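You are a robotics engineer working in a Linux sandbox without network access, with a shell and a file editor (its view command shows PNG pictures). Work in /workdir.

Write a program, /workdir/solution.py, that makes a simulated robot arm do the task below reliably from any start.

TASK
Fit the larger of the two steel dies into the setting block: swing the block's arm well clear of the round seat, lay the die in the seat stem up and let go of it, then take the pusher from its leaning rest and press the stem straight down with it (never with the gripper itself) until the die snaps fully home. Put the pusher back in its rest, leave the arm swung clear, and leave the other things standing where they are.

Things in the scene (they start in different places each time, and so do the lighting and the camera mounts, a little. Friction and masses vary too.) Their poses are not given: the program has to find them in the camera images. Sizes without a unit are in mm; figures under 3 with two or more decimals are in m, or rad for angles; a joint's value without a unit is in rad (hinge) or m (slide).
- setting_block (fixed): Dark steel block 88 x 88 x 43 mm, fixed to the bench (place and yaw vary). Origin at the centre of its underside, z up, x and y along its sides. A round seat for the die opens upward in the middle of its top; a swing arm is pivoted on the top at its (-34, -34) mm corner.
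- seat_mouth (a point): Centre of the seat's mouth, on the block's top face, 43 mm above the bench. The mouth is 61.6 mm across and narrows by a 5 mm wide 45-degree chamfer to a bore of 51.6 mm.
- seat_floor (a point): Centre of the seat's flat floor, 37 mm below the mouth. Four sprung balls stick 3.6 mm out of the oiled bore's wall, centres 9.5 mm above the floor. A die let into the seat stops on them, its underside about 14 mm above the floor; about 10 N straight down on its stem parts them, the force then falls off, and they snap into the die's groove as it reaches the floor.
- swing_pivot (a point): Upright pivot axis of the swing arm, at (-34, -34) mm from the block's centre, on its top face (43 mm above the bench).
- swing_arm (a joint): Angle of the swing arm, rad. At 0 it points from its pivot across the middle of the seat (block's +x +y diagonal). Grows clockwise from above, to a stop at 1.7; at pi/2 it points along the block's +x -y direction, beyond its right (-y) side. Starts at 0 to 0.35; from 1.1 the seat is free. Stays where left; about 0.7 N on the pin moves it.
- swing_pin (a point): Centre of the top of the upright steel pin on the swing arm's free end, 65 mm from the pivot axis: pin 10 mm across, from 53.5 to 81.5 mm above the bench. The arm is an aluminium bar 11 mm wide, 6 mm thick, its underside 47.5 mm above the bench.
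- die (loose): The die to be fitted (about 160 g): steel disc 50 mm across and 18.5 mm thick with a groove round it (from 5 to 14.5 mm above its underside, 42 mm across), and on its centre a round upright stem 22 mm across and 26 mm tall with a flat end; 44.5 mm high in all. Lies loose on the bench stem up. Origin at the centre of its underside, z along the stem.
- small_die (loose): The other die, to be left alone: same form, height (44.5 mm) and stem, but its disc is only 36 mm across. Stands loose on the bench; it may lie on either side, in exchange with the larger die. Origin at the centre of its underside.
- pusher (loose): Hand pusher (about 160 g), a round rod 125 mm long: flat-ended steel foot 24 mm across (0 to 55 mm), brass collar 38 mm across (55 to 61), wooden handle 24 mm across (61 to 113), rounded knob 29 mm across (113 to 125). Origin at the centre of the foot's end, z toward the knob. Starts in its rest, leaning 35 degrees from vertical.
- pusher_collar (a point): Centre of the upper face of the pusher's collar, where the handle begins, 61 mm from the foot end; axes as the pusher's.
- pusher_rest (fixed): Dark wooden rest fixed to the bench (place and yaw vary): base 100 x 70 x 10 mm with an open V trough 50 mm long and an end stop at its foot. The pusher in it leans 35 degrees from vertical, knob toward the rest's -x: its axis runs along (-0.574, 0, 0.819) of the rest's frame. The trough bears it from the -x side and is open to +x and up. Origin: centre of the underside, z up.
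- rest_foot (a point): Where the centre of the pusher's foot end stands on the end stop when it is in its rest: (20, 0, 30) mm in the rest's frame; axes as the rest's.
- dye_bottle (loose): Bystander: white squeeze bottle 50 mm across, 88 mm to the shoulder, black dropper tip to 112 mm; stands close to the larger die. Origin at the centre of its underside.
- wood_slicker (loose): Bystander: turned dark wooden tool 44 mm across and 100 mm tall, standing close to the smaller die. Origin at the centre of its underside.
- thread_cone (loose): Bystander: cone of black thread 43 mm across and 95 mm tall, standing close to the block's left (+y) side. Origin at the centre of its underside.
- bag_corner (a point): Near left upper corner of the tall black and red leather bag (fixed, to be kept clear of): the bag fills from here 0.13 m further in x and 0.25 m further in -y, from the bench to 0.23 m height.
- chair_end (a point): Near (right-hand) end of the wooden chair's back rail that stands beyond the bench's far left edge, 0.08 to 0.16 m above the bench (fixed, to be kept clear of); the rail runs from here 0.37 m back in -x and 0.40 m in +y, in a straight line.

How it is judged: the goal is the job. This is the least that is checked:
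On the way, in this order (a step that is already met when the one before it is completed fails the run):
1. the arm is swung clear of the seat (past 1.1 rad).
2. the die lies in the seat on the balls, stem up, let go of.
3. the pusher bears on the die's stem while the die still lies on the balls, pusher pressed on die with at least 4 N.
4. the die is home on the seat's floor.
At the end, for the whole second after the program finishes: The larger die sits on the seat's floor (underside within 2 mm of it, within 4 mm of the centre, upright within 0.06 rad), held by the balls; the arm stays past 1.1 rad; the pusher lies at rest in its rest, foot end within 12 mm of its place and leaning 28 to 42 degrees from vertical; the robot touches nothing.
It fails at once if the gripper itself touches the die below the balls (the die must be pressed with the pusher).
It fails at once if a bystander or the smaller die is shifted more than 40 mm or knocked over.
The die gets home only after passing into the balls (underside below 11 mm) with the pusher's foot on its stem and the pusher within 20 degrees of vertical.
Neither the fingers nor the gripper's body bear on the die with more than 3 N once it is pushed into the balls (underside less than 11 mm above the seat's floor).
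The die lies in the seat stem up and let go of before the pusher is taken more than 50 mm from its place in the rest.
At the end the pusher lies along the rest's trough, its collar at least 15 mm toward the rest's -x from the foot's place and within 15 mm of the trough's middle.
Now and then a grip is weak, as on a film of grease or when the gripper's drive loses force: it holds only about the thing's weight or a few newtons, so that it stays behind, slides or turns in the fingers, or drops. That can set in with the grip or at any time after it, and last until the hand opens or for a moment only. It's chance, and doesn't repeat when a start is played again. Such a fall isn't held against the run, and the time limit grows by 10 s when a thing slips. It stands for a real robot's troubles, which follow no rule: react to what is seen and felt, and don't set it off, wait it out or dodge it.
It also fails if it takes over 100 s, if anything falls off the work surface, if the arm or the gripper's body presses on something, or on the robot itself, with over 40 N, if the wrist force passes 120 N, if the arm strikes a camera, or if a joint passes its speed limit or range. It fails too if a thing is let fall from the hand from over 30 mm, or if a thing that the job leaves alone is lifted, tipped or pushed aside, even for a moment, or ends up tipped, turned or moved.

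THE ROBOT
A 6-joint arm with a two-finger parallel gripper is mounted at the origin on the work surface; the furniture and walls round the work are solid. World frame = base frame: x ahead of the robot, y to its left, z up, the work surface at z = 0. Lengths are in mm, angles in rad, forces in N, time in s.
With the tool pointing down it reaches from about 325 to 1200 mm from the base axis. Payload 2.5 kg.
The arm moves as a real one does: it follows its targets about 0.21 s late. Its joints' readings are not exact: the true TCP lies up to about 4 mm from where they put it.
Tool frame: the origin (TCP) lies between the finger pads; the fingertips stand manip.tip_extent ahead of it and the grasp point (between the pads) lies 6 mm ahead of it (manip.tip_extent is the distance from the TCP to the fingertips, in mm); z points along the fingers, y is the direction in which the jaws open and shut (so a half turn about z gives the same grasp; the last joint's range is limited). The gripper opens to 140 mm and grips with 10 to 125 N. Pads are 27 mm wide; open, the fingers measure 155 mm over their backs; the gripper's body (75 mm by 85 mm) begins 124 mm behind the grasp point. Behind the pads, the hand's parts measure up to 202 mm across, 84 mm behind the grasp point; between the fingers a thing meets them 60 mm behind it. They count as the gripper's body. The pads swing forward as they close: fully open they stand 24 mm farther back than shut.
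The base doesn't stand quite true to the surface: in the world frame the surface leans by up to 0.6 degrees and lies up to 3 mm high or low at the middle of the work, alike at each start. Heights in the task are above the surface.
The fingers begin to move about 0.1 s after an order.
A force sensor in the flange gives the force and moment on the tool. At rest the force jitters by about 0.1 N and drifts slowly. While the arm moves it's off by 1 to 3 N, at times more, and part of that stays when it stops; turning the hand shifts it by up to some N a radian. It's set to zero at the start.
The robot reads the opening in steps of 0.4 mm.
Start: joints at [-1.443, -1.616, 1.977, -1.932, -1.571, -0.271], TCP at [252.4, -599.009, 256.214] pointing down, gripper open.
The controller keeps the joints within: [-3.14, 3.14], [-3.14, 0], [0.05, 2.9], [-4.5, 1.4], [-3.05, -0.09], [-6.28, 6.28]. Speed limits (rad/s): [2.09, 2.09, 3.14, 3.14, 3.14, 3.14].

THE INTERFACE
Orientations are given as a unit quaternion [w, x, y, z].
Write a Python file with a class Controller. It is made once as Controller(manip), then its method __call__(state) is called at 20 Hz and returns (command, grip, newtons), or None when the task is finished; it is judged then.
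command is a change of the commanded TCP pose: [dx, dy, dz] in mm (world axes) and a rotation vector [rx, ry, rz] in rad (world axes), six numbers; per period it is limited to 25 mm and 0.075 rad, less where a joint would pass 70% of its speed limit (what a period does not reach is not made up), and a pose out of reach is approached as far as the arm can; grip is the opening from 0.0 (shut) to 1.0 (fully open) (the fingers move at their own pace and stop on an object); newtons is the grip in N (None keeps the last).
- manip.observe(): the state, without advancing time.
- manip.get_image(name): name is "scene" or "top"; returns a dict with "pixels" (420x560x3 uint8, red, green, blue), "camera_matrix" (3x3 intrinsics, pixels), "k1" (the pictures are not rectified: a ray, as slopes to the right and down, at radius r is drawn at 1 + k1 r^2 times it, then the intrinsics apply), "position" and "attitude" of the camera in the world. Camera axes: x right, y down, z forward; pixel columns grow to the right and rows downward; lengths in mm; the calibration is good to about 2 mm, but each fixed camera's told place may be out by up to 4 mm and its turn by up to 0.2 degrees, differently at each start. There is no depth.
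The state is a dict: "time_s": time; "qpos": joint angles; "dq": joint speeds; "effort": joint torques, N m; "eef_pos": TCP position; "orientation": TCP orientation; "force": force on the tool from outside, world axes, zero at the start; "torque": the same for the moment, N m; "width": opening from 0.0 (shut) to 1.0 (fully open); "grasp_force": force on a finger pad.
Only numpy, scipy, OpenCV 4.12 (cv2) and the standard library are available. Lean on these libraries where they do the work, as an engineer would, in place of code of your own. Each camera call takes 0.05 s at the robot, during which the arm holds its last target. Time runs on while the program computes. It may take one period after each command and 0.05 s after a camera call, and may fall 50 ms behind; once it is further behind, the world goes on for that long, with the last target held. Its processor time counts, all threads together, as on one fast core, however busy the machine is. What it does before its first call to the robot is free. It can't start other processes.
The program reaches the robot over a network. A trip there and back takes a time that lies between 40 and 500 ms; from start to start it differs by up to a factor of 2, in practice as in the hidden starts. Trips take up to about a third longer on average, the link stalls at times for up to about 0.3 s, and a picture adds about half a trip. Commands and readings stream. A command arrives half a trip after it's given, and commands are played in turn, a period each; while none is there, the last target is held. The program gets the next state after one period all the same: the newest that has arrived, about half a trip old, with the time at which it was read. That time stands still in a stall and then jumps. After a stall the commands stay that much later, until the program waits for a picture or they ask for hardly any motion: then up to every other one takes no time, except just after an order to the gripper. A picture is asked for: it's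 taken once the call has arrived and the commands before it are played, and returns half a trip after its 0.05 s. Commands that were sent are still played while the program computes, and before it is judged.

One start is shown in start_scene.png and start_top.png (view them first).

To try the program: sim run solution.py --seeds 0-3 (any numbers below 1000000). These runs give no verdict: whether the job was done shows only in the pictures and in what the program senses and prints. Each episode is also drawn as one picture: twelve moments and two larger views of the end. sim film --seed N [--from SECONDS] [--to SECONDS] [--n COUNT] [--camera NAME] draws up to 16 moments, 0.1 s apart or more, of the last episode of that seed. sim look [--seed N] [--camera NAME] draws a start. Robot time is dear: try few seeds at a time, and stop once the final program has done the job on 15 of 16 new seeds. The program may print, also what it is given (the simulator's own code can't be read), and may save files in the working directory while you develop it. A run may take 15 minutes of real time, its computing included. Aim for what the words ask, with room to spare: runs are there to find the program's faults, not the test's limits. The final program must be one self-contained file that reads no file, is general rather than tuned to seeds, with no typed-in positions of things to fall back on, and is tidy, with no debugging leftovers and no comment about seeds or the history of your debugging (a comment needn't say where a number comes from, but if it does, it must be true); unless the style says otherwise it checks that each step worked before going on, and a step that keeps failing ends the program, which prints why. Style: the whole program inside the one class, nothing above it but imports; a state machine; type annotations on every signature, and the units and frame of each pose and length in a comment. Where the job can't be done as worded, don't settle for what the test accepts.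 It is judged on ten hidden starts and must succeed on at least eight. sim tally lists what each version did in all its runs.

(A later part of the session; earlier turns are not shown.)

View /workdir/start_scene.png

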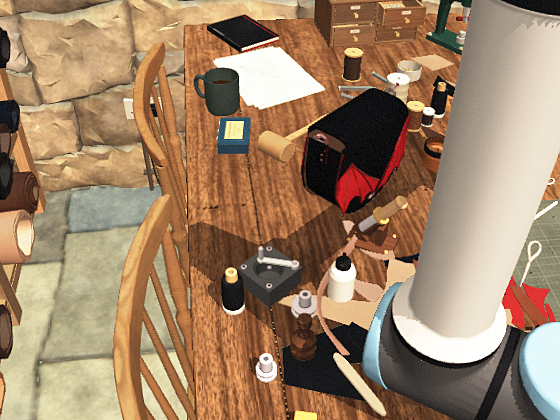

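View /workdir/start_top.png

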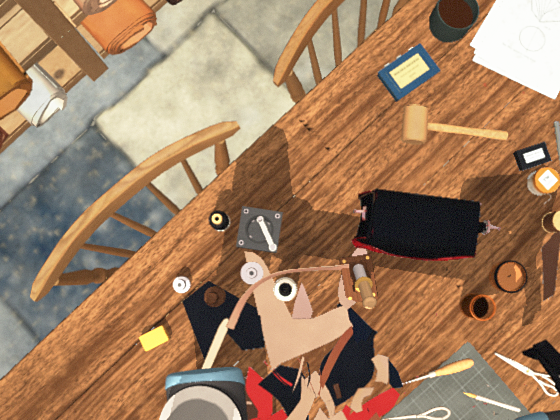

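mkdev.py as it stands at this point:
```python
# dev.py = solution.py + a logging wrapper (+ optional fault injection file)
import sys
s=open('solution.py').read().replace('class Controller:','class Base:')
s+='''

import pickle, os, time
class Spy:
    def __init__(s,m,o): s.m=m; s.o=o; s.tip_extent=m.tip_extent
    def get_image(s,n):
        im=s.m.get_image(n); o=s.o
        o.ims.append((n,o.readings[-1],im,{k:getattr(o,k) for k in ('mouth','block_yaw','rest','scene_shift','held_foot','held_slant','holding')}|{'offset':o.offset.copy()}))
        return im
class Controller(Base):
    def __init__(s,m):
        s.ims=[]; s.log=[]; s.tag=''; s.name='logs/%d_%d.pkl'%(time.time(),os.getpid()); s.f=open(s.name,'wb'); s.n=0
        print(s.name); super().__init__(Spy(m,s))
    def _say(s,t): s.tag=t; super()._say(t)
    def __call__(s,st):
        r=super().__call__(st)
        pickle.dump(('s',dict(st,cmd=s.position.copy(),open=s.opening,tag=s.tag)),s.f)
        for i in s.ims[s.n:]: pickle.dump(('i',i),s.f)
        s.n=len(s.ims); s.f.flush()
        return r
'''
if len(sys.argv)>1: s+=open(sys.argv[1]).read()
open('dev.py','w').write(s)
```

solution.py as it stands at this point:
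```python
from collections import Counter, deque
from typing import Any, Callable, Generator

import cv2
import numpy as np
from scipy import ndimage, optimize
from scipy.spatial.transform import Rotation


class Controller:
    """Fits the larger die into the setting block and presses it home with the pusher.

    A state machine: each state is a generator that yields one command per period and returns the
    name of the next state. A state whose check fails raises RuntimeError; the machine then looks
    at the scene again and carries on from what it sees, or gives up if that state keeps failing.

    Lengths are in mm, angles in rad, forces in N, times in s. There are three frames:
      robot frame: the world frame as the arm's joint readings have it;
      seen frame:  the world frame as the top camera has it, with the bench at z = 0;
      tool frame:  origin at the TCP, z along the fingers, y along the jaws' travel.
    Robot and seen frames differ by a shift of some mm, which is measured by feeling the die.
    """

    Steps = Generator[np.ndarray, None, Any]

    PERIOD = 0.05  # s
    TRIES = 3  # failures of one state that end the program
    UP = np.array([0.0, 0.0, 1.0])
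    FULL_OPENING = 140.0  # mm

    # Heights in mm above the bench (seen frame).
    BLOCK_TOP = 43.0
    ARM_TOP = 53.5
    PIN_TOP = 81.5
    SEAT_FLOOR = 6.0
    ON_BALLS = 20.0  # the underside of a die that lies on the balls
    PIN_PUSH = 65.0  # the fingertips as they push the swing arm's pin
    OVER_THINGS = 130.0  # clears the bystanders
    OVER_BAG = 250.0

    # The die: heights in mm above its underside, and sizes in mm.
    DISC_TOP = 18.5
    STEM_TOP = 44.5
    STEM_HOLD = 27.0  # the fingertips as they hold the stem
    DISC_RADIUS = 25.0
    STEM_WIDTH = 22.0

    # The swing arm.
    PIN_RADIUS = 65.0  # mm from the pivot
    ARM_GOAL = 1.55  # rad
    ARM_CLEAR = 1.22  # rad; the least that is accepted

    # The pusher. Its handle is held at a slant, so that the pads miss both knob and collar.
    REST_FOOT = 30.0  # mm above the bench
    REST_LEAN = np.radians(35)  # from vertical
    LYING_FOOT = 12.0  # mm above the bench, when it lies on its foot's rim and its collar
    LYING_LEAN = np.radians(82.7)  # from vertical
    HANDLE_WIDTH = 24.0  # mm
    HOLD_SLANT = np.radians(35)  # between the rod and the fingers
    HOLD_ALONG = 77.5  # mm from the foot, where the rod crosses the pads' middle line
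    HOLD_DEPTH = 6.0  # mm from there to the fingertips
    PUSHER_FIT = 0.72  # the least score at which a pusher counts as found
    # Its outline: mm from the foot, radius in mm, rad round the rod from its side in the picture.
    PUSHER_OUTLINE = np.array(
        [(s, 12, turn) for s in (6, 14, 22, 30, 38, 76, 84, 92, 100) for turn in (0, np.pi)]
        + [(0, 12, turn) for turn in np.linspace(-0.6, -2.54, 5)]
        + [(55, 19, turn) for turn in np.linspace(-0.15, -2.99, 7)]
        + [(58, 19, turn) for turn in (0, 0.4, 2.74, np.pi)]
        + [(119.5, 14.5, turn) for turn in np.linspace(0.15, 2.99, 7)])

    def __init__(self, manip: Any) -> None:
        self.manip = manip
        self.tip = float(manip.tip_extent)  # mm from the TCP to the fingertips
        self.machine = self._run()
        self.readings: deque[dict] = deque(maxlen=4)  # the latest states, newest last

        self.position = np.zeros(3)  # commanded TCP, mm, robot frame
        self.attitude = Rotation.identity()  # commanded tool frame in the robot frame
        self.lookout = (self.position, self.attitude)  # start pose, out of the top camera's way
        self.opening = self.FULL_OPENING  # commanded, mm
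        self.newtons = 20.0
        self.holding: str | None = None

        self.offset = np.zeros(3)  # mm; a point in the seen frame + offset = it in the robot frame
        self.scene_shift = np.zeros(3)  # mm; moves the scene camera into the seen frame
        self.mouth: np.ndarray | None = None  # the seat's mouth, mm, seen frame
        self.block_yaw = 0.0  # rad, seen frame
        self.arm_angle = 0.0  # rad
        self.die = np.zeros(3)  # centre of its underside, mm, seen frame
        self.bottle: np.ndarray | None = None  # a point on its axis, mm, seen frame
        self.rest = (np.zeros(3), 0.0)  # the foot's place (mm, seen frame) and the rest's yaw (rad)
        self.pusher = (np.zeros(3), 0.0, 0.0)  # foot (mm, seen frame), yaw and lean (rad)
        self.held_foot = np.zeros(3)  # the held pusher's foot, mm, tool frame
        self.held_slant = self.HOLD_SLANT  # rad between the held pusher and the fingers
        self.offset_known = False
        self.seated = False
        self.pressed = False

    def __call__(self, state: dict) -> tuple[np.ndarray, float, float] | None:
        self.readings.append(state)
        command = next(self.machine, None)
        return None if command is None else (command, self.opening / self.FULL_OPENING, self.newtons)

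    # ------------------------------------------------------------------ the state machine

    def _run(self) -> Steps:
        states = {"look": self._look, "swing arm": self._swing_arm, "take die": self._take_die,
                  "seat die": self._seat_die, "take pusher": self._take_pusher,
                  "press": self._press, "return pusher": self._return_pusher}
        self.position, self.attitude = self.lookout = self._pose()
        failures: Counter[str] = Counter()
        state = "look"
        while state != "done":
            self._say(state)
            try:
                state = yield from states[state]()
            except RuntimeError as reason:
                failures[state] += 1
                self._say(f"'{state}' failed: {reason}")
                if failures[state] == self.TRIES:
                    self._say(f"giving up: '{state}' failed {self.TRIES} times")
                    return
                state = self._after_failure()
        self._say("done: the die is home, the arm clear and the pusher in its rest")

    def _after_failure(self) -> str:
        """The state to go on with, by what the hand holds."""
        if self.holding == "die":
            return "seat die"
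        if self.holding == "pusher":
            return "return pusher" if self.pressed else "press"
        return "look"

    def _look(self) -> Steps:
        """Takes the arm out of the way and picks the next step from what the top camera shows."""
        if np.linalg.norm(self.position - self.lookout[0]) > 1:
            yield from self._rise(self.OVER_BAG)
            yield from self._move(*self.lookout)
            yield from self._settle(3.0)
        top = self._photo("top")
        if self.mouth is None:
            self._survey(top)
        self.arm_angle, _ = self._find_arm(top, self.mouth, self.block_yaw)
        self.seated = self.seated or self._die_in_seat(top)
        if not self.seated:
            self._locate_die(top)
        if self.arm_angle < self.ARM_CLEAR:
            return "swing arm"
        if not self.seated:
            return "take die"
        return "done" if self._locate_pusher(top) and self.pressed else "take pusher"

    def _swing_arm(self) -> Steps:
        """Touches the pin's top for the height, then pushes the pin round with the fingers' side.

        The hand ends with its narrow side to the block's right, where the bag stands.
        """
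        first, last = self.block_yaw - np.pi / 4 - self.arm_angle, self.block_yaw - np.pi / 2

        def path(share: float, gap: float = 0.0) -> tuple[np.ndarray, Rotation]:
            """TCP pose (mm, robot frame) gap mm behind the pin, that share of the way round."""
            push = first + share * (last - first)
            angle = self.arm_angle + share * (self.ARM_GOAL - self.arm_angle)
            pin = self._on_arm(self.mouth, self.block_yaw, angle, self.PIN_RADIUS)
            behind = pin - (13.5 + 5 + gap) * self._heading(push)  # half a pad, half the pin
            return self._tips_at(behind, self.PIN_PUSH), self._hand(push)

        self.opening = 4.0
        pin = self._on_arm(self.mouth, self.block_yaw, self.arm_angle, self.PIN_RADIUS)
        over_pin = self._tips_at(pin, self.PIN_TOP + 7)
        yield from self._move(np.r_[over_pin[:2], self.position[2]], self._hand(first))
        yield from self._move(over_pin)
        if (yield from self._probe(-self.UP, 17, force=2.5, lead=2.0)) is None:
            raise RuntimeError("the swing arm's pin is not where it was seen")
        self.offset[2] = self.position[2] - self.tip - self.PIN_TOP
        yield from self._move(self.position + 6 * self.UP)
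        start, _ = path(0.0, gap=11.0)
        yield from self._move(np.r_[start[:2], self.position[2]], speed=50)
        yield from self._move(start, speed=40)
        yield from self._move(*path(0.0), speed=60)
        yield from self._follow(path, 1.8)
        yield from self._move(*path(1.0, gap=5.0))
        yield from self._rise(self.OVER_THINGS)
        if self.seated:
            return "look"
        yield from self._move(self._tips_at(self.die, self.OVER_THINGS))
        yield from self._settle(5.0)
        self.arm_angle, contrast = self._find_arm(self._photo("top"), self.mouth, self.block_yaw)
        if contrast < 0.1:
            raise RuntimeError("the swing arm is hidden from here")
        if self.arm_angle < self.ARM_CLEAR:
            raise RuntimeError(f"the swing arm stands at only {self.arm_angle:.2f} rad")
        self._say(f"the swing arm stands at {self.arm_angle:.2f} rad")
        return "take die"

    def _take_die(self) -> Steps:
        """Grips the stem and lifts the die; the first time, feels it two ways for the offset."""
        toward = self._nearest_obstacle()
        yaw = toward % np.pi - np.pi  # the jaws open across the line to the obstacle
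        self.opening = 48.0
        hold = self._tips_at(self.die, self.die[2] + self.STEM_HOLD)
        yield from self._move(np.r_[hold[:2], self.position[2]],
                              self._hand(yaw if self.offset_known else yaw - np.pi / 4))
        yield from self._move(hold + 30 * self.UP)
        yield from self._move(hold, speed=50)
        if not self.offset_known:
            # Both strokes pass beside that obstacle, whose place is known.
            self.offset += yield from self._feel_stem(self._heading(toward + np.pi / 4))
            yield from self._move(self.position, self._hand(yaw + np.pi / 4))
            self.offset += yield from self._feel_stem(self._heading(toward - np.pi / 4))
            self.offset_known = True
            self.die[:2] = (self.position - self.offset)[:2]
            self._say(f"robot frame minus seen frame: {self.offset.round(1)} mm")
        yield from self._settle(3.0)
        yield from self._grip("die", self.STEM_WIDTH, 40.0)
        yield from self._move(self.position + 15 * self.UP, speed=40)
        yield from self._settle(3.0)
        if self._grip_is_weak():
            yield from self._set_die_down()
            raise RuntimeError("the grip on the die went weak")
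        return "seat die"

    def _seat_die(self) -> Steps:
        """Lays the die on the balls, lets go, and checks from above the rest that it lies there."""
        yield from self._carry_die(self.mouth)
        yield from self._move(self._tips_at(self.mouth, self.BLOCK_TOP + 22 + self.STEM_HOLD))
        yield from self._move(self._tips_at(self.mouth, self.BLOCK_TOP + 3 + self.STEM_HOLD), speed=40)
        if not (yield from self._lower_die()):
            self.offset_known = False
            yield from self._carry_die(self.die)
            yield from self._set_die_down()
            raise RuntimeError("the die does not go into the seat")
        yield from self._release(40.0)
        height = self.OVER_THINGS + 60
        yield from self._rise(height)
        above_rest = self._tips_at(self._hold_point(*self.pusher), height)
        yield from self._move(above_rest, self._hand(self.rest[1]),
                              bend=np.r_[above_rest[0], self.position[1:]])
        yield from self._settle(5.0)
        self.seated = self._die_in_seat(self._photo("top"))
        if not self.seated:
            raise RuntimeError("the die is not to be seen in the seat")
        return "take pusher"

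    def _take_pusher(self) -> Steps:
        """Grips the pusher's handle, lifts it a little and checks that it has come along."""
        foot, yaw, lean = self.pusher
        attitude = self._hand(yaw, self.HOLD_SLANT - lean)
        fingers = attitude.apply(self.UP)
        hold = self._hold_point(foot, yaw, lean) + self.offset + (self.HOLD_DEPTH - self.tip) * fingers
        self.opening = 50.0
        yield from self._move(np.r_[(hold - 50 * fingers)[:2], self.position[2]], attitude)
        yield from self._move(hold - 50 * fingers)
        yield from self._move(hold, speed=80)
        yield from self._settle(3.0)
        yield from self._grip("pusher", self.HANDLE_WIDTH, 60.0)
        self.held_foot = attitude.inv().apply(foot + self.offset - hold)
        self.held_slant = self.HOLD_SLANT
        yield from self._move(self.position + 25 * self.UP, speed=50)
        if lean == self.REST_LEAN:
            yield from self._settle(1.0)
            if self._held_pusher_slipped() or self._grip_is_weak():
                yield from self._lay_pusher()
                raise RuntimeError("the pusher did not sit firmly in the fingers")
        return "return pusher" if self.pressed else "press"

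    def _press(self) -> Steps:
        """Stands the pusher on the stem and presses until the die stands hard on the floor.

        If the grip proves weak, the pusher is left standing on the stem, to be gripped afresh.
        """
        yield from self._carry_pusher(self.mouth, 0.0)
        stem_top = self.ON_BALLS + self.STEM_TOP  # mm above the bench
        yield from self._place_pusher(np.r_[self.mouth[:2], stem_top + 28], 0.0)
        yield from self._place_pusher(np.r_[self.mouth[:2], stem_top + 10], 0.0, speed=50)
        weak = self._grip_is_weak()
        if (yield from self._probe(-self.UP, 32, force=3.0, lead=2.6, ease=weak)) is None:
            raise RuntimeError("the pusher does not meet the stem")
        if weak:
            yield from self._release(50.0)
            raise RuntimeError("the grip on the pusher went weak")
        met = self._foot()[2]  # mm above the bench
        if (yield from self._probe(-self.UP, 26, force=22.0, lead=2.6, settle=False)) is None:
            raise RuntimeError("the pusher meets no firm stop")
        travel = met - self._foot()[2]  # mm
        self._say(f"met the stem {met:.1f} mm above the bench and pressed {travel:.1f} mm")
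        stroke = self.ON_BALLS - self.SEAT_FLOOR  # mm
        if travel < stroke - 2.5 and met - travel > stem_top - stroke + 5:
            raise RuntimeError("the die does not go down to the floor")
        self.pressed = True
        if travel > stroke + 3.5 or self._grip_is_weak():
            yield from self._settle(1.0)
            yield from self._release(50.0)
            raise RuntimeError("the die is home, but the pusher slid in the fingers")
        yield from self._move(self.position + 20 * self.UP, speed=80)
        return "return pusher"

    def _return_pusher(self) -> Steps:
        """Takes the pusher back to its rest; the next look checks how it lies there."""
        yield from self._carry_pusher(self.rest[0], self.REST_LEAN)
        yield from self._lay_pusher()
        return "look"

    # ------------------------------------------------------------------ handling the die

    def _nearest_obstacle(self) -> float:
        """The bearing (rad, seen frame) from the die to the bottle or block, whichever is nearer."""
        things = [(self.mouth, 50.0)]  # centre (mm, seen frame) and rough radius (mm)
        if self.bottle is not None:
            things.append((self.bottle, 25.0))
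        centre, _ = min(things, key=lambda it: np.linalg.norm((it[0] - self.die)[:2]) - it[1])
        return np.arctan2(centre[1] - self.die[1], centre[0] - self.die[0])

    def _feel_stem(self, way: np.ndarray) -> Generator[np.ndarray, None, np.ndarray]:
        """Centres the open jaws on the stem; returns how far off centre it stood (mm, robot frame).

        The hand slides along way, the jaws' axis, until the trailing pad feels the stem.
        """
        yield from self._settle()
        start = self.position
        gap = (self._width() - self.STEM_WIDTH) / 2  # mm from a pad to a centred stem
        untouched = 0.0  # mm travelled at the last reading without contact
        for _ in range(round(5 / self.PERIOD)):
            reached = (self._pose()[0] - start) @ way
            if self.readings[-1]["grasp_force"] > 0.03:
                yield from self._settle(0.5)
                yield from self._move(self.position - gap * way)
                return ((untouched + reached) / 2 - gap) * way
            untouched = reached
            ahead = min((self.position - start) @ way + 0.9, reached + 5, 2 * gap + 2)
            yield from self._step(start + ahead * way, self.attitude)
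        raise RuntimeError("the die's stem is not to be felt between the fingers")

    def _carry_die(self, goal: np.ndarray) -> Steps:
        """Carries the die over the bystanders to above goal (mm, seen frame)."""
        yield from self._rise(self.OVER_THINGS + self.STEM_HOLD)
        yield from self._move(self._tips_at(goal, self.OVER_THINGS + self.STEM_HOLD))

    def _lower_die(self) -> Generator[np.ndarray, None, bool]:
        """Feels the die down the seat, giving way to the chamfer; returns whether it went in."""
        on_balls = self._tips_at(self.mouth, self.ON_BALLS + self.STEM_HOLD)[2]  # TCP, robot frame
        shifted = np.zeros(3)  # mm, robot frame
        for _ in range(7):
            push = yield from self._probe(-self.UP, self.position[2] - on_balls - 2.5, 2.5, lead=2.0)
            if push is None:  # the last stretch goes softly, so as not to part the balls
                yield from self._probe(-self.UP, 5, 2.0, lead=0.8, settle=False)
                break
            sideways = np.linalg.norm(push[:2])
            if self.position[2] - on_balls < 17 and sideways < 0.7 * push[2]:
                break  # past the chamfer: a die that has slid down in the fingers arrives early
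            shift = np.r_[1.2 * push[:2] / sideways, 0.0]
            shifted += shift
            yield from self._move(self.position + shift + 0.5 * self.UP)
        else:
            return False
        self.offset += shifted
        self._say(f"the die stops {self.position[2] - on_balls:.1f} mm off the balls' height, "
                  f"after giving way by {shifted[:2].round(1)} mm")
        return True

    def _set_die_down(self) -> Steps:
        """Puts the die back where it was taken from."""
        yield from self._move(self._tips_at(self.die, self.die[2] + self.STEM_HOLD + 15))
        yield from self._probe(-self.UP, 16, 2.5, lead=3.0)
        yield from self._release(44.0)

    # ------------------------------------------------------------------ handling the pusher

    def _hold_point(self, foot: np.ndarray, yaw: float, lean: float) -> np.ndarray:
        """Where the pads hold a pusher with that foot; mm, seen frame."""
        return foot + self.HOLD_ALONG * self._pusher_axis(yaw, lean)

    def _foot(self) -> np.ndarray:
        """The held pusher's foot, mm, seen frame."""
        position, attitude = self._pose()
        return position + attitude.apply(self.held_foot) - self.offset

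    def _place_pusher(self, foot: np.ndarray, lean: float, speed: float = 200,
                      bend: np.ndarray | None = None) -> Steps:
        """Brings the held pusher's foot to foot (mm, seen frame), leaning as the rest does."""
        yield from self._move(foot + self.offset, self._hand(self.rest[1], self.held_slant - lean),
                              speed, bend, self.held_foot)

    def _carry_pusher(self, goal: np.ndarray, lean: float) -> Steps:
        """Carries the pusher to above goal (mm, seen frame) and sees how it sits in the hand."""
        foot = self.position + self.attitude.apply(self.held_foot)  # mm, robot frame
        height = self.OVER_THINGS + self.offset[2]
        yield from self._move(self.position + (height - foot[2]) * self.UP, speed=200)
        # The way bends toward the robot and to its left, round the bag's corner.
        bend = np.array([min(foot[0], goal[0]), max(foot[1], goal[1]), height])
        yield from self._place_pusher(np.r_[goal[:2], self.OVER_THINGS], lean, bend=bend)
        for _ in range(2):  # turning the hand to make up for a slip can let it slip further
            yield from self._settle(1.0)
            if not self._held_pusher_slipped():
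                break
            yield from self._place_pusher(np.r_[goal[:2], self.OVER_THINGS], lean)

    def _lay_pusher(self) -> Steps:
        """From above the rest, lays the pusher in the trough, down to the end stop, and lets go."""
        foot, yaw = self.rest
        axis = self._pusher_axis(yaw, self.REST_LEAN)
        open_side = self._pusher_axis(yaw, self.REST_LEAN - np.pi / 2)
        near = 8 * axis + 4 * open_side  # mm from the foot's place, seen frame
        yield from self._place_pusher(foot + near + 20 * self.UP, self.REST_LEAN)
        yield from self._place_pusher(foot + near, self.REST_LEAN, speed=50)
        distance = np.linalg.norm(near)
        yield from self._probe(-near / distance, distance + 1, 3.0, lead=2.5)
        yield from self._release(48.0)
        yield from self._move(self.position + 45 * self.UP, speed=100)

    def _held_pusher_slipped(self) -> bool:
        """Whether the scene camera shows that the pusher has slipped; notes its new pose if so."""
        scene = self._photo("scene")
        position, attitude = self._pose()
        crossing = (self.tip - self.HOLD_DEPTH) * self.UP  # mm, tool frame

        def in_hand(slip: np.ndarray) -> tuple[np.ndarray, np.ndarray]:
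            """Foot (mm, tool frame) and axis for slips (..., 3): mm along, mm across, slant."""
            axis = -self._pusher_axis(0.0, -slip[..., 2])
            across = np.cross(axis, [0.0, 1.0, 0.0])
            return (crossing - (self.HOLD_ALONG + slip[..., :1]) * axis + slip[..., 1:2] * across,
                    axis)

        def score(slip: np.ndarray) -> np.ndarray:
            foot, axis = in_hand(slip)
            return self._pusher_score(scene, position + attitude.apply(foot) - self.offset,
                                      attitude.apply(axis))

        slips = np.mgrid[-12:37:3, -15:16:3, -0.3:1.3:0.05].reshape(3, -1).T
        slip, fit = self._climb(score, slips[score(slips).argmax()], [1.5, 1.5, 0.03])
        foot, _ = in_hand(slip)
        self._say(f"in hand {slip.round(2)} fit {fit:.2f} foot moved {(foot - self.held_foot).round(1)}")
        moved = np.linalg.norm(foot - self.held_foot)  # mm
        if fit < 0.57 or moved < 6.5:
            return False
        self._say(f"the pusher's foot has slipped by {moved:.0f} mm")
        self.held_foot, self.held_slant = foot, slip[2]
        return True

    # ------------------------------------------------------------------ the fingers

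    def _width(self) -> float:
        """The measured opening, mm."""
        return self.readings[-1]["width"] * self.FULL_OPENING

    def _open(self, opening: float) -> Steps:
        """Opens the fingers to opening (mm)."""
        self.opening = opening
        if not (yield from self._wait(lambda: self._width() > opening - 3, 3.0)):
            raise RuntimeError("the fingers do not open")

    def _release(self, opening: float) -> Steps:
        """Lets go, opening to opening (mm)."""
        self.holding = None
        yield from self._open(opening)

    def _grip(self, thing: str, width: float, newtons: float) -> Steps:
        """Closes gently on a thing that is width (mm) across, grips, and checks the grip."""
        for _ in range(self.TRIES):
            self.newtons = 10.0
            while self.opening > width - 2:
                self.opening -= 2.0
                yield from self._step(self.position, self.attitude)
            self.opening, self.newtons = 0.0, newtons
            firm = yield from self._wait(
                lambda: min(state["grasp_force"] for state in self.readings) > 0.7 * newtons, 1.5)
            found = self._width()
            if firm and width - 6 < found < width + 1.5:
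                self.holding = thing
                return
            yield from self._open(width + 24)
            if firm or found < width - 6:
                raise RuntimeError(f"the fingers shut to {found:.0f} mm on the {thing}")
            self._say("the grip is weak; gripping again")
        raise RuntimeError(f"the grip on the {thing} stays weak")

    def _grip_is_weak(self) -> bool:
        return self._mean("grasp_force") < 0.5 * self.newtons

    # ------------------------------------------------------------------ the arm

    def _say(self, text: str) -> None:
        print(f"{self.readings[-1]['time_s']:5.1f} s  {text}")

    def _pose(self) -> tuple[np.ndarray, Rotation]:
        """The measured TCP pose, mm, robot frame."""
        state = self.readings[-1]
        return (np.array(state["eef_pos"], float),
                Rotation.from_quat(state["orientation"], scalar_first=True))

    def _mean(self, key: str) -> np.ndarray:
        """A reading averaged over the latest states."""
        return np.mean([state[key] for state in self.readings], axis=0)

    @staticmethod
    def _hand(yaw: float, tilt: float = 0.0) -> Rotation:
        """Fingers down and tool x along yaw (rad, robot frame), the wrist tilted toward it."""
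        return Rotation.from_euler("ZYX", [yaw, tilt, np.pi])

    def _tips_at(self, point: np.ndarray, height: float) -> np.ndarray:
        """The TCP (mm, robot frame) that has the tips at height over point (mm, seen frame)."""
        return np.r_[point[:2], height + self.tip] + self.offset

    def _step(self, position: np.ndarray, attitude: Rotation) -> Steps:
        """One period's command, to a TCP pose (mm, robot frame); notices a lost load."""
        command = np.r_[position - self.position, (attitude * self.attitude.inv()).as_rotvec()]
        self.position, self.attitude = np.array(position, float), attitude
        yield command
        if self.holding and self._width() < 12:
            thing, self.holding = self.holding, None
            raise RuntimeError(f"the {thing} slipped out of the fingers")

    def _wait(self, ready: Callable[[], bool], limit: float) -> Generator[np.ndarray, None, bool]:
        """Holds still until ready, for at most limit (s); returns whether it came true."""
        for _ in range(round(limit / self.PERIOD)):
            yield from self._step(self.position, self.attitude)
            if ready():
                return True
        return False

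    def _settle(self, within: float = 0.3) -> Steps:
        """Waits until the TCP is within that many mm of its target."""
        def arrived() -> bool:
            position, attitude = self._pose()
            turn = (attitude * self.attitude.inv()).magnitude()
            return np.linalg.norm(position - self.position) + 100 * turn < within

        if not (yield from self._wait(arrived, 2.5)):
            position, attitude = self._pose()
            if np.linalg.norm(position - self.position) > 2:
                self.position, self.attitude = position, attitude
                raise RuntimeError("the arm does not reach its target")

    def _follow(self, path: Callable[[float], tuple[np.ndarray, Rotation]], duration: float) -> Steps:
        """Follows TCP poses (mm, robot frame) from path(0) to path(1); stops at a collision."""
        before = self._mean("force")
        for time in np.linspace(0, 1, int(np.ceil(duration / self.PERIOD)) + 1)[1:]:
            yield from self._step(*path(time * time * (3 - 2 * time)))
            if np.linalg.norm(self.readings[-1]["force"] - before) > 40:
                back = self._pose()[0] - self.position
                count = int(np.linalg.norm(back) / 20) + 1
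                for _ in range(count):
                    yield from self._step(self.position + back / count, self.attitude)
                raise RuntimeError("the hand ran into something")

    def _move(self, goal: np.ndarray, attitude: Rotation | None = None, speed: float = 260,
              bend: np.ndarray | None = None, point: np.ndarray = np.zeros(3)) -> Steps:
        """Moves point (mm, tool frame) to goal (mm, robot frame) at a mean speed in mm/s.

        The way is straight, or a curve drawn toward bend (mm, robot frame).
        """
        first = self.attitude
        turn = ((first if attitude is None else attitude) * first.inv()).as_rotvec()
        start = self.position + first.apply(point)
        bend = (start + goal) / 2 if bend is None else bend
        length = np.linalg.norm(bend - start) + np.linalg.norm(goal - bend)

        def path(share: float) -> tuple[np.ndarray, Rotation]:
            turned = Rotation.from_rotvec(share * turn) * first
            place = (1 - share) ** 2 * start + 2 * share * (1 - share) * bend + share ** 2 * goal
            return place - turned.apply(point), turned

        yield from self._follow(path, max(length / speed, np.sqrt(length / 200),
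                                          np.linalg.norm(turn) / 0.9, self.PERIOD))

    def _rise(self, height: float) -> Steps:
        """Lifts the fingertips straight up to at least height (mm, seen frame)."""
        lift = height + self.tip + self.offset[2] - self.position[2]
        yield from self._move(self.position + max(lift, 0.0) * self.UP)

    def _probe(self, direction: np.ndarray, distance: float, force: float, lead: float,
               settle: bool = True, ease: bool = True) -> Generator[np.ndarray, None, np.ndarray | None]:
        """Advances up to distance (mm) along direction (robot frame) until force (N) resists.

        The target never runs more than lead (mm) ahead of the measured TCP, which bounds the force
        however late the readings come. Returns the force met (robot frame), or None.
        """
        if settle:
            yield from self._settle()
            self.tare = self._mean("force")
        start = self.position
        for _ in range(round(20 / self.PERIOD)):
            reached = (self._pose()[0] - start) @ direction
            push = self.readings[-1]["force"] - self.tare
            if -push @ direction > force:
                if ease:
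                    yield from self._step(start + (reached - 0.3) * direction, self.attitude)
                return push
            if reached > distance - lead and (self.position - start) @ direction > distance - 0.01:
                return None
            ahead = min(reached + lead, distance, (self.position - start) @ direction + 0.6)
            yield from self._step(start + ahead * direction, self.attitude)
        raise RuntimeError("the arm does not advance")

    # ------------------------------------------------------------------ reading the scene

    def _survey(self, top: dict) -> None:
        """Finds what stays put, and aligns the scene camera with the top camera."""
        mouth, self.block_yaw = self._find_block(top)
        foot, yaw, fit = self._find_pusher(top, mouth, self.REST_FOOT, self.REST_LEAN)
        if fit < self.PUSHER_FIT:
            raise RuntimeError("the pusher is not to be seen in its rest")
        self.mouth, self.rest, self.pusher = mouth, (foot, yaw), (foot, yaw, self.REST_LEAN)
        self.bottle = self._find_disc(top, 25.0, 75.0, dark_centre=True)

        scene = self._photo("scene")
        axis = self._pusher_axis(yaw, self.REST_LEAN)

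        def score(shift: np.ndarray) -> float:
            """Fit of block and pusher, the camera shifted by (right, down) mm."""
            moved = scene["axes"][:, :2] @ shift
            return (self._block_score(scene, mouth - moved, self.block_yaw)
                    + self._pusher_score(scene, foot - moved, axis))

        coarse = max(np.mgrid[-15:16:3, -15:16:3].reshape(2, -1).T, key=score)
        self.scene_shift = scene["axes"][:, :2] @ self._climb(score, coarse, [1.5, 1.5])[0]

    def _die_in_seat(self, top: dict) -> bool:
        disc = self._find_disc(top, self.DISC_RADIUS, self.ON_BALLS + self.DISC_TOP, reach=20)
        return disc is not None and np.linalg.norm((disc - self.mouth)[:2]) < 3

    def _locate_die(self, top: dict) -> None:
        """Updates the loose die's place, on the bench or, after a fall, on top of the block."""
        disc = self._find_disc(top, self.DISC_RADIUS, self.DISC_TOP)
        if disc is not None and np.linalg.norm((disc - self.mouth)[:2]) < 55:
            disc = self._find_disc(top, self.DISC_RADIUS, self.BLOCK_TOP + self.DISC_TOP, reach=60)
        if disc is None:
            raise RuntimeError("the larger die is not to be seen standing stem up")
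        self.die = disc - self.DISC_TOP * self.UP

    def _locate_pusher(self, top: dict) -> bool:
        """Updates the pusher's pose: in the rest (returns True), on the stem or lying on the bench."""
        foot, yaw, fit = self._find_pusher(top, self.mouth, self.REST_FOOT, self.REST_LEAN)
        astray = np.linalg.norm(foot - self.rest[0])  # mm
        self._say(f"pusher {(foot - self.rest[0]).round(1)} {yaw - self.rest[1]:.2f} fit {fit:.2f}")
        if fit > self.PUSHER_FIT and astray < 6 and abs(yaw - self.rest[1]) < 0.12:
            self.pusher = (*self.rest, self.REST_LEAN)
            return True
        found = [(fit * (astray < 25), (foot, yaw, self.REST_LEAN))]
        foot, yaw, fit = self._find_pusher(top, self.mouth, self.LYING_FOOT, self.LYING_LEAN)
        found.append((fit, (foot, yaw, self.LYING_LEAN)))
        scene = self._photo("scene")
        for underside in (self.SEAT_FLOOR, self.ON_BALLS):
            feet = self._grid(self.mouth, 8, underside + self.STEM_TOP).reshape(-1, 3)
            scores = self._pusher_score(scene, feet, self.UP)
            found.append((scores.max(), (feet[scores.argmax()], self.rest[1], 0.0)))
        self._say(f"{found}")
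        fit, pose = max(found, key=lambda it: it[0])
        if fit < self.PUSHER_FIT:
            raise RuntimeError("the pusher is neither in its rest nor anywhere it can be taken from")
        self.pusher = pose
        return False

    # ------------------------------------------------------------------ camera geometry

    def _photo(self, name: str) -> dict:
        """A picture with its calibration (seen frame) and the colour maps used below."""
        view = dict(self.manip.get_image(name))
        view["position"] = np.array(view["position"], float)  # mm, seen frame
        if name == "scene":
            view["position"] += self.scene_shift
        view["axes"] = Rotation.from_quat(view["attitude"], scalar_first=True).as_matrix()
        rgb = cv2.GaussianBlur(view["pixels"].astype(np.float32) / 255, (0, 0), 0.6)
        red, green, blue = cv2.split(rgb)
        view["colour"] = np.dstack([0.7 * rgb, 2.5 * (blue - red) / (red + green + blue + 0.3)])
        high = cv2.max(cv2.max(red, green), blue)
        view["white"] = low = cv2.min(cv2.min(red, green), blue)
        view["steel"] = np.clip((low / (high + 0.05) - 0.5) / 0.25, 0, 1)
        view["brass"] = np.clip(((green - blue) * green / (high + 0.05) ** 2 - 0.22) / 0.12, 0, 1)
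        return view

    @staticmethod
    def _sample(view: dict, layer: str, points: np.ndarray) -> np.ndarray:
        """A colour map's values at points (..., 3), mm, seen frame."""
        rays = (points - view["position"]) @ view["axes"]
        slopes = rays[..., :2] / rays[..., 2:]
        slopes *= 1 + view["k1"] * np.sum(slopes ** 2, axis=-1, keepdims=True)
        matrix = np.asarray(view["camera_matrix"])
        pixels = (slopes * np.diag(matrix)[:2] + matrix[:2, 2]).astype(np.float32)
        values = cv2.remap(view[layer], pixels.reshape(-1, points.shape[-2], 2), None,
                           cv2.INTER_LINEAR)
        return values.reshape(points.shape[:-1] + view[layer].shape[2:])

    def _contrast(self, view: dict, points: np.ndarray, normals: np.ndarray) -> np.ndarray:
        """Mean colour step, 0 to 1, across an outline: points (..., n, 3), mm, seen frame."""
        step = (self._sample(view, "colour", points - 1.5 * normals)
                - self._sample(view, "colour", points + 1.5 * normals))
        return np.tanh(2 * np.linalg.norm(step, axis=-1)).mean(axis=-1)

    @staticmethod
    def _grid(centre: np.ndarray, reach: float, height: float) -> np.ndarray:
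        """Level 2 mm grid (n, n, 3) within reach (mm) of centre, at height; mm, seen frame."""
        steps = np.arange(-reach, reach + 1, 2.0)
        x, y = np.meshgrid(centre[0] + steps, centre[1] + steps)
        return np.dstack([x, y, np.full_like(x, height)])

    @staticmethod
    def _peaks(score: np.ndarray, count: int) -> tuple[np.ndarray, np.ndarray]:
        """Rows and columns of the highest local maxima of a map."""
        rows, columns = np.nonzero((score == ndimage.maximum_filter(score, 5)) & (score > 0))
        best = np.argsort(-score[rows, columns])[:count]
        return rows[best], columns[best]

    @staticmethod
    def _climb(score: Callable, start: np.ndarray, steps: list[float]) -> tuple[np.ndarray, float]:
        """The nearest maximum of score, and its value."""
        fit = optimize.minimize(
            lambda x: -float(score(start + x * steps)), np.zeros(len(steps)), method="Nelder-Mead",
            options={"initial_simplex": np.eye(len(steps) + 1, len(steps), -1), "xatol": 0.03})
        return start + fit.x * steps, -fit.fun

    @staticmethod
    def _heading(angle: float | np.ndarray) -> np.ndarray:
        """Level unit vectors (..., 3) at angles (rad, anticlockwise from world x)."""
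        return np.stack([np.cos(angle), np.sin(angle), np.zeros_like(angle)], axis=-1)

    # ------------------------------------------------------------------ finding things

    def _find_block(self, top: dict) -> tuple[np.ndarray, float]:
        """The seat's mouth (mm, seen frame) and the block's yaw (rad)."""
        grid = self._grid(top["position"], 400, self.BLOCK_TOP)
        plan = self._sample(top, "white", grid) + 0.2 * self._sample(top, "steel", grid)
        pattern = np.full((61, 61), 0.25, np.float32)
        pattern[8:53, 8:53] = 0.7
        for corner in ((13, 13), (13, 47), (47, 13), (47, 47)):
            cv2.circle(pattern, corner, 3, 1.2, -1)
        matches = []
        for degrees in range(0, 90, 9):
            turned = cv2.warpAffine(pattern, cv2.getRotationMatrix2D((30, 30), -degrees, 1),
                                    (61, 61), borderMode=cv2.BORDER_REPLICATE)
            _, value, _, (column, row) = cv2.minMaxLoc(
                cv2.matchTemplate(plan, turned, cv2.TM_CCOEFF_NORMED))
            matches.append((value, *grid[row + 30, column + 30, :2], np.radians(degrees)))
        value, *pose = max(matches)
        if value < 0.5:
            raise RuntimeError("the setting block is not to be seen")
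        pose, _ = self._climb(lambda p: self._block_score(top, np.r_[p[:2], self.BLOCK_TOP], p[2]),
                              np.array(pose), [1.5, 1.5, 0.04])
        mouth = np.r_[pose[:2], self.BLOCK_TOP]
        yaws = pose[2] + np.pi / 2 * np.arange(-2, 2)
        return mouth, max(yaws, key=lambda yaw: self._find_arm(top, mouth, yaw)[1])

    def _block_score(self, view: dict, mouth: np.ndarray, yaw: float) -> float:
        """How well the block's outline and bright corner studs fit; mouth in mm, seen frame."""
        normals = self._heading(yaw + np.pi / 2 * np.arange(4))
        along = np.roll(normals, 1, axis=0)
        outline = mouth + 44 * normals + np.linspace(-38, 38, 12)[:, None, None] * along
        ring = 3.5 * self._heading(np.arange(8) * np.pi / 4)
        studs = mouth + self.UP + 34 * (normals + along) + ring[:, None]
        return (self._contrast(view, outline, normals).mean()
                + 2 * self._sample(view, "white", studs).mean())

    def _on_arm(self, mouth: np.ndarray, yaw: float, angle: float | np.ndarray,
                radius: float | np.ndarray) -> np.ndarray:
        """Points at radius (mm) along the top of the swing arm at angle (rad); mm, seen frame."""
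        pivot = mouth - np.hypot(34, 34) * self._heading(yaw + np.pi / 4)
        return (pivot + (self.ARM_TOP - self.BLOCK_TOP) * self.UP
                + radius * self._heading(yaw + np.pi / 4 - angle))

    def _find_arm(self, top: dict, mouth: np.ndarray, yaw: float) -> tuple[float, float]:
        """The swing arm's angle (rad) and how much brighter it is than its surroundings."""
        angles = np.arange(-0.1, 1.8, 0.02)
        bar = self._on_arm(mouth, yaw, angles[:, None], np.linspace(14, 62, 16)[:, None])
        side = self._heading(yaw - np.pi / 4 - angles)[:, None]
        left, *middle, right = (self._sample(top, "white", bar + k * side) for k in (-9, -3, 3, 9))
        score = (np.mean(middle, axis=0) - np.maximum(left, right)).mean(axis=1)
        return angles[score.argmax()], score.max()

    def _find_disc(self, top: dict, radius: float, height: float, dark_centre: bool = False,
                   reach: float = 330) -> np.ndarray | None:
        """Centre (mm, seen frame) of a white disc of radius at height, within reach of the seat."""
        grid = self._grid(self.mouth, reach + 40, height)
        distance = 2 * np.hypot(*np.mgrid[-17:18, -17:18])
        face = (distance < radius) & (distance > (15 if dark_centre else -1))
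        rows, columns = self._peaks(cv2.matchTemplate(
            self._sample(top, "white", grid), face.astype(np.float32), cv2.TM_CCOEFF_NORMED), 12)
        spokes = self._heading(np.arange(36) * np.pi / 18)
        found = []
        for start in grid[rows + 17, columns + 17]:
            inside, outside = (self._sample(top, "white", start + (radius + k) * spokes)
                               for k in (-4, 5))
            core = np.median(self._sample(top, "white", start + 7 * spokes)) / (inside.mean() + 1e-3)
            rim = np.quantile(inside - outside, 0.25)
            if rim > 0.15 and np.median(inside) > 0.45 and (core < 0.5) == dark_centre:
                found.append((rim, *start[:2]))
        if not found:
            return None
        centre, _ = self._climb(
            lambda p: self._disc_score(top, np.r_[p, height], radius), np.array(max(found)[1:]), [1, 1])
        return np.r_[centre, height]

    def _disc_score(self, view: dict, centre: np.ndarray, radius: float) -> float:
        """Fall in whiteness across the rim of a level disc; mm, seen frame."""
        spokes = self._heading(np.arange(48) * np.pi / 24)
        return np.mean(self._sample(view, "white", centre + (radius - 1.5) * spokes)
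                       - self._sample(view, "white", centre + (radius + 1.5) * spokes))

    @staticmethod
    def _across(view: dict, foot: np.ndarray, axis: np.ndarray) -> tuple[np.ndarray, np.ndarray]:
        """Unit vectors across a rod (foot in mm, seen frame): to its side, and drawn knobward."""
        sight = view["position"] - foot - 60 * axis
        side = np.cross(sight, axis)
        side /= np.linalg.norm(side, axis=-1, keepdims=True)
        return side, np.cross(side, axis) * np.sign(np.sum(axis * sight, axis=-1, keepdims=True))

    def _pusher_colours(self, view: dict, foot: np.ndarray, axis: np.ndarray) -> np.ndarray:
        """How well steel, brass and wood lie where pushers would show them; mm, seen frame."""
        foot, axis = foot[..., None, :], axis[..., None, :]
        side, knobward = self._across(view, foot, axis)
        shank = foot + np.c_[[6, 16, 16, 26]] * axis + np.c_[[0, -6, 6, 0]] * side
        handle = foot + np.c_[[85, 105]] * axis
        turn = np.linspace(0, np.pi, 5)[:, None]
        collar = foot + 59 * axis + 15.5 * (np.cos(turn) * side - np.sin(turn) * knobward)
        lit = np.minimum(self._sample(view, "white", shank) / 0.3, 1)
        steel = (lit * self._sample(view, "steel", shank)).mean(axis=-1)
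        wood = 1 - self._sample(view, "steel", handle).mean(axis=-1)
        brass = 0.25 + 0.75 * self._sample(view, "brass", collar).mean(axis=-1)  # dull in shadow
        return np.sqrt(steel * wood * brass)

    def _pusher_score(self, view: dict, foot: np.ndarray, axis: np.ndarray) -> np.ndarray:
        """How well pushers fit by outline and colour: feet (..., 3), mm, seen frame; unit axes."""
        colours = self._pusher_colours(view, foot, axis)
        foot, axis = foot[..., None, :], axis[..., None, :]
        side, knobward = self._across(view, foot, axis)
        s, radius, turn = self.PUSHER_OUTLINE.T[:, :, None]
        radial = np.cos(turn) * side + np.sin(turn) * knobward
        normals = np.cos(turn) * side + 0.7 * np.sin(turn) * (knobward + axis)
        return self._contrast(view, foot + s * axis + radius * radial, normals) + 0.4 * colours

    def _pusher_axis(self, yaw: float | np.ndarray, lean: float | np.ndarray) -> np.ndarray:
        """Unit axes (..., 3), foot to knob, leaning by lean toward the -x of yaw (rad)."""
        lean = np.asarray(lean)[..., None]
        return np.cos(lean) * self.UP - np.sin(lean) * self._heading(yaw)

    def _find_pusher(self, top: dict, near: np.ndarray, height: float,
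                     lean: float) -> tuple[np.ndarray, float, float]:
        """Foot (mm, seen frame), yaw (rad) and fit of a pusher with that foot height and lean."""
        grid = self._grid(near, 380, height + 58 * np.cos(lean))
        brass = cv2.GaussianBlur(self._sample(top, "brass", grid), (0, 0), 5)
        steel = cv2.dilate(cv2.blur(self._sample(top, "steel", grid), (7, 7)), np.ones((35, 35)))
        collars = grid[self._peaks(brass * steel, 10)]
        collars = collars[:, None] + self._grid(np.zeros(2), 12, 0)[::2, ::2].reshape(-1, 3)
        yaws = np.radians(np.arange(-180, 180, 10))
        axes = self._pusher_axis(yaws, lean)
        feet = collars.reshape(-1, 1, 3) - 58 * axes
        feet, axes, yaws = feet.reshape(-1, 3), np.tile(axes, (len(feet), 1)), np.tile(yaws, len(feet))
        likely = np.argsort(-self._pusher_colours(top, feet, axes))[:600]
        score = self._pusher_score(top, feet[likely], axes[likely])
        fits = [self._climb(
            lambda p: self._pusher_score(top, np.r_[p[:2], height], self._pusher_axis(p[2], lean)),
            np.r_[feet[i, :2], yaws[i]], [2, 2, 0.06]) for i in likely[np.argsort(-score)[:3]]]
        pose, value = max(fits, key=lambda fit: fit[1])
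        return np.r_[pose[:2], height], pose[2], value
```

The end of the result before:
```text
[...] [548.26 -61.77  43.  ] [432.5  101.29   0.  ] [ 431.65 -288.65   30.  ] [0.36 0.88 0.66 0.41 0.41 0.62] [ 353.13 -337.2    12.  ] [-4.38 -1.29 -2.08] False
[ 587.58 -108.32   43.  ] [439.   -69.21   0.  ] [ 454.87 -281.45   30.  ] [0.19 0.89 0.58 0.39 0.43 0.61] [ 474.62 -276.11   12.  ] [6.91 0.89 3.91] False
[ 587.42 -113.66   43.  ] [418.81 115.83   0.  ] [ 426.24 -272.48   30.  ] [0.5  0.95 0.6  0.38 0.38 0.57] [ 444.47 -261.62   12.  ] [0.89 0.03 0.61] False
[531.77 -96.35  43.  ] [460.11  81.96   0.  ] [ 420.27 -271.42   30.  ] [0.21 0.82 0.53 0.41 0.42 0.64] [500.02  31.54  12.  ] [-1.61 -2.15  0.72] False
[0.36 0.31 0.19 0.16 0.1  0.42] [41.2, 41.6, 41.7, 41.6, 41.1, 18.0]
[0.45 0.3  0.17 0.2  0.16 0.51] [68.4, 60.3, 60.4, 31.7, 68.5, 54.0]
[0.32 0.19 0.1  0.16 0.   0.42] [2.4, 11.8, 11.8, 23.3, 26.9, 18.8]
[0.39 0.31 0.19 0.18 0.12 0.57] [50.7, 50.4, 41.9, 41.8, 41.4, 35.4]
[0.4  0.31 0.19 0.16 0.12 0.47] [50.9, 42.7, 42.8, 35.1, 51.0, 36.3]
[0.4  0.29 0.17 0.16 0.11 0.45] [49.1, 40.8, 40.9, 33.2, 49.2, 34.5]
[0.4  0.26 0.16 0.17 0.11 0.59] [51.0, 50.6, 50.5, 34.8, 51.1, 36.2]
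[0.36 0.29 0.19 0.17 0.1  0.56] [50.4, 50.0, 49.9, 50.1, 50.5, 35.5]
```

```bash
cd /workdir; sed -i 's/PUSHER_FIT = 0.72/PUSHER_FIT = 0.68/; s|np.linalg.norm(turn) / 0.9|np.linalg.norm(turn) / 0.8|' solution.py
cat > inj.txt <<'E'

_C=Controller
class Controller(_C):
    left=None
    def __call__(s,st):
        r=super().__call__(st)
        if r is None: return r
        if s.left is None and (COND): s.left=N; print('INJECT',st['time_s'])
        if s.left:
            s.left-=1; return r[0],OPEN/140,r[2]
        return r
E
mk(){ sed "s/COND/$2/; s/left=N;/left=$3;/; s/OPEN/$4/" inj.txt > i.tmp; python3 mkdev.py i.tmp; mv dev.py $1.py; }
mk injA "s.holding=='die' and s.tag=='seat die' and s.position[0]>490 and s.position[2]>170" 5 30
mk injB "s.holding=='pusher' and s.tag=='press' and s.position[1]>-215" 6 34
mk injC "s.holding=='pusher' and s.pressed" 8 34
mk injD "s.holding=='pusher' and s.tag=='press' and s.position[1]>-240" 1 24.5
F='s  (look|swing arm|take die|seat die|take pusher|press|return pusher)$'
(sim run injA.py --seeds 6 >a.out; sim run injB.py --seeds 5 >b.out;  sim run injC.py --seeds 7 >c.out; sim run injD.py --seeds 8 >d.out); cat a.out b.out c.out d.out
```

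```text
seed 6: ran (30.96 s, 0.33 s of it while the program computed)
  peaks (forces smoothed over 0.04 s; joint_speed as a share of its limit): {'wrist_N': 12.92, 'joint_speed': 0.37}
  printed:
    logs/1799218163_1737.pkl
      0.0 s  look
      0.0 s  swing arm
     12.4 s  the swing arm stands at 1.52 rad
     12.4 s  take die
     21.6 s  robot frame minus seen frame: [-1.9  0.6 -2.8] mm
     23.7 s  seat die
    INJECT 24.8833
     25.5 s  'seat die' failed: the die slipped out of the fingers
     25.5 s  look
     28.9 s  'look' failed: the larger die is not to be seen standing stem up
     28.9 s  look
     28.9 s  'look' failed: the larger die is not to be seen standing stem up
     28.9 s  look
     28.9 s  'look' failed: the larger die is not to be seen standing stem up
     28.9 s  giving up: 'look' failed 3 times
seed 6 drawn, picture: /workdir/pics/film_27_6.png
1 run
seed 5: ran (49.01 s, 0.95 s of it while the program computed)
  peaks (forces smoothed over 0.04 s; joint_speed as a share of its limit): {'wrist_N': 12.13, 'joint_speed': 0.54}
  printed:
    logs/1799218225_1756.pkl
      0.0 s  look
      0.0 s  swing arm
     12.4 s  the swing arm stands at 1.48 rad
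     12.4 s  take die
     22.2 s  robot frame minus seen frame: [ 0.1 -2.2 -2.5] mm
     24.2 s  seat die
     33.3 s  the die stops -0.2 mm off the balls' height, after giving way by [0. 0.] mm
     36.7 s  take pusher
     40.7 s  in hand [ 3.23 -4.31  0.67] fit 0.77 foot moved [2.2 0.  2.6]
     40.7 s  press
    INJECT 42.1167
     42.8 s  'press' failed: the pusher slipped out of the fingers
     42.8 s  look
     45.9 s  pusher [-195.4 -171.5    0. ] 2.79 fit 0.54
     45.9 s  [(np.float64(0.0), (array([ 229.42010498, -437.71232039,   30.        ]), np.float64(2.9313708148197857), np.float64(0.6108652381980153))), (np.float64(0.518671989440918), (array([616.12713982, -54.40773698,  12.        ]), np.float64(-1.1308121986803643), np.float64(1.4433872913993107))), (np.float32(0.43260652), (array([569.22462562, -65.4492251 ,  50.5       ]), np.float64(0.1440130833268165), 0.0)), (np.float32(0.43497914), (array([573.22462562, -75.4492251 ,  64.5       ]), np.float64(0.1440130833268165), 0.0))]
     45.9 s  'look' failed: the pusher is neither in its rest nor anywhere it can be taken from
     45.9 s  look
     45.9 s  pusher [-195.5 -171.4    0. ] 2.78 fit 0.54
     45.9 s  [(np.float64(0.0), (array([ 229.33303034, -437.56129537,   30.        ]), np.float64(2.926801047865861), np.float64(0.6108652381980153))), (np.float64(0.49914631247520447), (array([601.1299772 , -57.56945973,  12.        ]), np.float64(-1.3778643210913484), np.float64(1.4433872913993107))), (np.float32(0.4335469), (array([569.22462562, -65.4492251 ,  50.5       ]), np.float64(0.1440130833268165), 0.0)), (np.float32(0.4366353), (array([573.22462562, -75.4492251 ,  64.5       ]), np.float64(0.1440130833268165), 0.0))]
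     45.9 s  'look' failed: the pusher is neither in its rest nor anywhere it can be taken from
     45.9 s  look
     45.9 s  pusher [-195.6 -171.6    0. ] 2.79 fit 0.54
     45.9 s  [(np.float64(0.0), (array([ 229.25493413, -437.77880436,   30.        ]), np.float64(2.9383754597460787), np.float64(0.6108652381980153))), (np.float64(0.5104727745056152), (array([611.20704227, -55.99607764,  12.        ]), np.float64(-1.2292907169061005), np.float64(1.4433872913993107))), (np.float32(0.4316352), (array([569.22462562, -65.4492251 ,  50.5       ]), np.float64(0.1440130833268165), 0.0)), (np.float32(0.4360683), (array([573.22462562, -75.4492251 ,  64.5       ]), np.float64(0.1440130833268165), 0.0))]
     45.9 s  'look' failed: the pusher is neither in its rest nor anywhere it can be taken from
     45.9 s  giving up: 'look' failed 3 times
seed 5 drawn, picture: /workdir/pics/film_28_5.png
1 run
seed 7: ran (71.56 s, 0.56 s of it while the program computed)
  peaks (forces smoothed over 0.04 s; joint_speed as a share of its limit): {'wrist_N': 33.81, 'joint_speed': 0.51}
  printed:
    logs/1799218318_1781.pkl
      0.0 s  look
      0.0 s  swing arm
     12.3 s  the swing arm stands at 1.46 rad
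     12.3 s  take die
     20.9 s  robot frame minus seen frame: [-3.4 -1.8 -2.5] mm
     24.2 s  'take die' failed: the grip on the die went weak
     24.2 s  look
     27.8 s  take die
     33.6 s  seat die
     43.0 s  the die stops 0.7 mm off the balls' height, after giving way by [ 0.6 -1. ] mm
     46.7 s  take pusher
     50.5 s  in hand [ 1.75 -2.9   0.63] fit 0.63 foot moved [ 0.2 -0.   2.1]
     50.5 s  press
     53.6 s  in hand [ 2.88 -2.72  0.62] fit 0.65 foot moved [ 0.3 -0.   3.3]
     58.6 s  met the stem 65.9 mm above the bench and pressed 13.5 mm
    INJECT 58.575
     58.9 s  return pusher
     61.8 s  in hand [21.1  -2.35  0.58] fit 0.71 foot moved [ 7.8 -0.  20.2]
     61.8 s  the pusher's foot has slipped by 22 mm
     63.0 s  in hand [20.85 -2.28  0.58] fit 0.70 foot moved [-0.5  0.  -0. ]
     66.9 s  look
     70.0 s  pusher [-1.4 -1.4  0. ] -0.02 fit 0.93
     70.0 s  done: the die is home, the arm clear and the pusher in its rest
seed 7 drawn, picture: /workdir/pics/film_29_7.png
1 run
seed 8: ran (63.73 s, 0.73 s of it while the program computed)
  peaks (forces smoothed over 0.04 s; joint_speed as a share of its limit): {'wrist_N': 36.15, 'joint_speed': 0.53}
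  printed:
    logs/1799218478_1806.pkl
      0.0 s  look
      0.0 s  swing arm
     12.8 s  the swing arm stands at 1.50 rad
     12.8 s  take die
     22.8 s  robot frame minus seen frame: [ 0.1 -1.4 -2.6] mm
     24.8 s  seat die
     34.0 s  the die stops -0.4 mm off the balls' height, after giving way by [0. 0.] mm
     37.4 s  take pusher
     41.5 s  in hand [ 2.22 -2.95  0.63] fit 0.63 foot moved [0.3 0.  2.6]
     41.5 s  press
    INJECT 42.8083
     44.7 s  in hand [ 5.6  -8.53  0.54] fit 0.82 foot moved [-8.8  0.  12.1]
     44.7 s  the pusher's foot has slipped by 15 mm
     45.7 s  in hand [ 6.43 -8.79  0.54] fit 0.85 foot moved [0.4 0.  0.8]
     51.3 s  met the stem 62.4 mm above the bench and pressed 13.8 mm
     51.7 s  return pusher
     54.5 s  in hand [ 3.16 -8.82  0.56] fit 0.72 foot moved [-0.6  0.  -2.4]
     58.8 s  look
     62.0 s  pusher [-1.3 -0.1  0. ] 0.03 fit 0.89
     62.0 s  done: the die is home, the arm clear and the pusher in its rest
seed 8 drawn, picture: /workdir/pics/film_30_8.png
1 run
```

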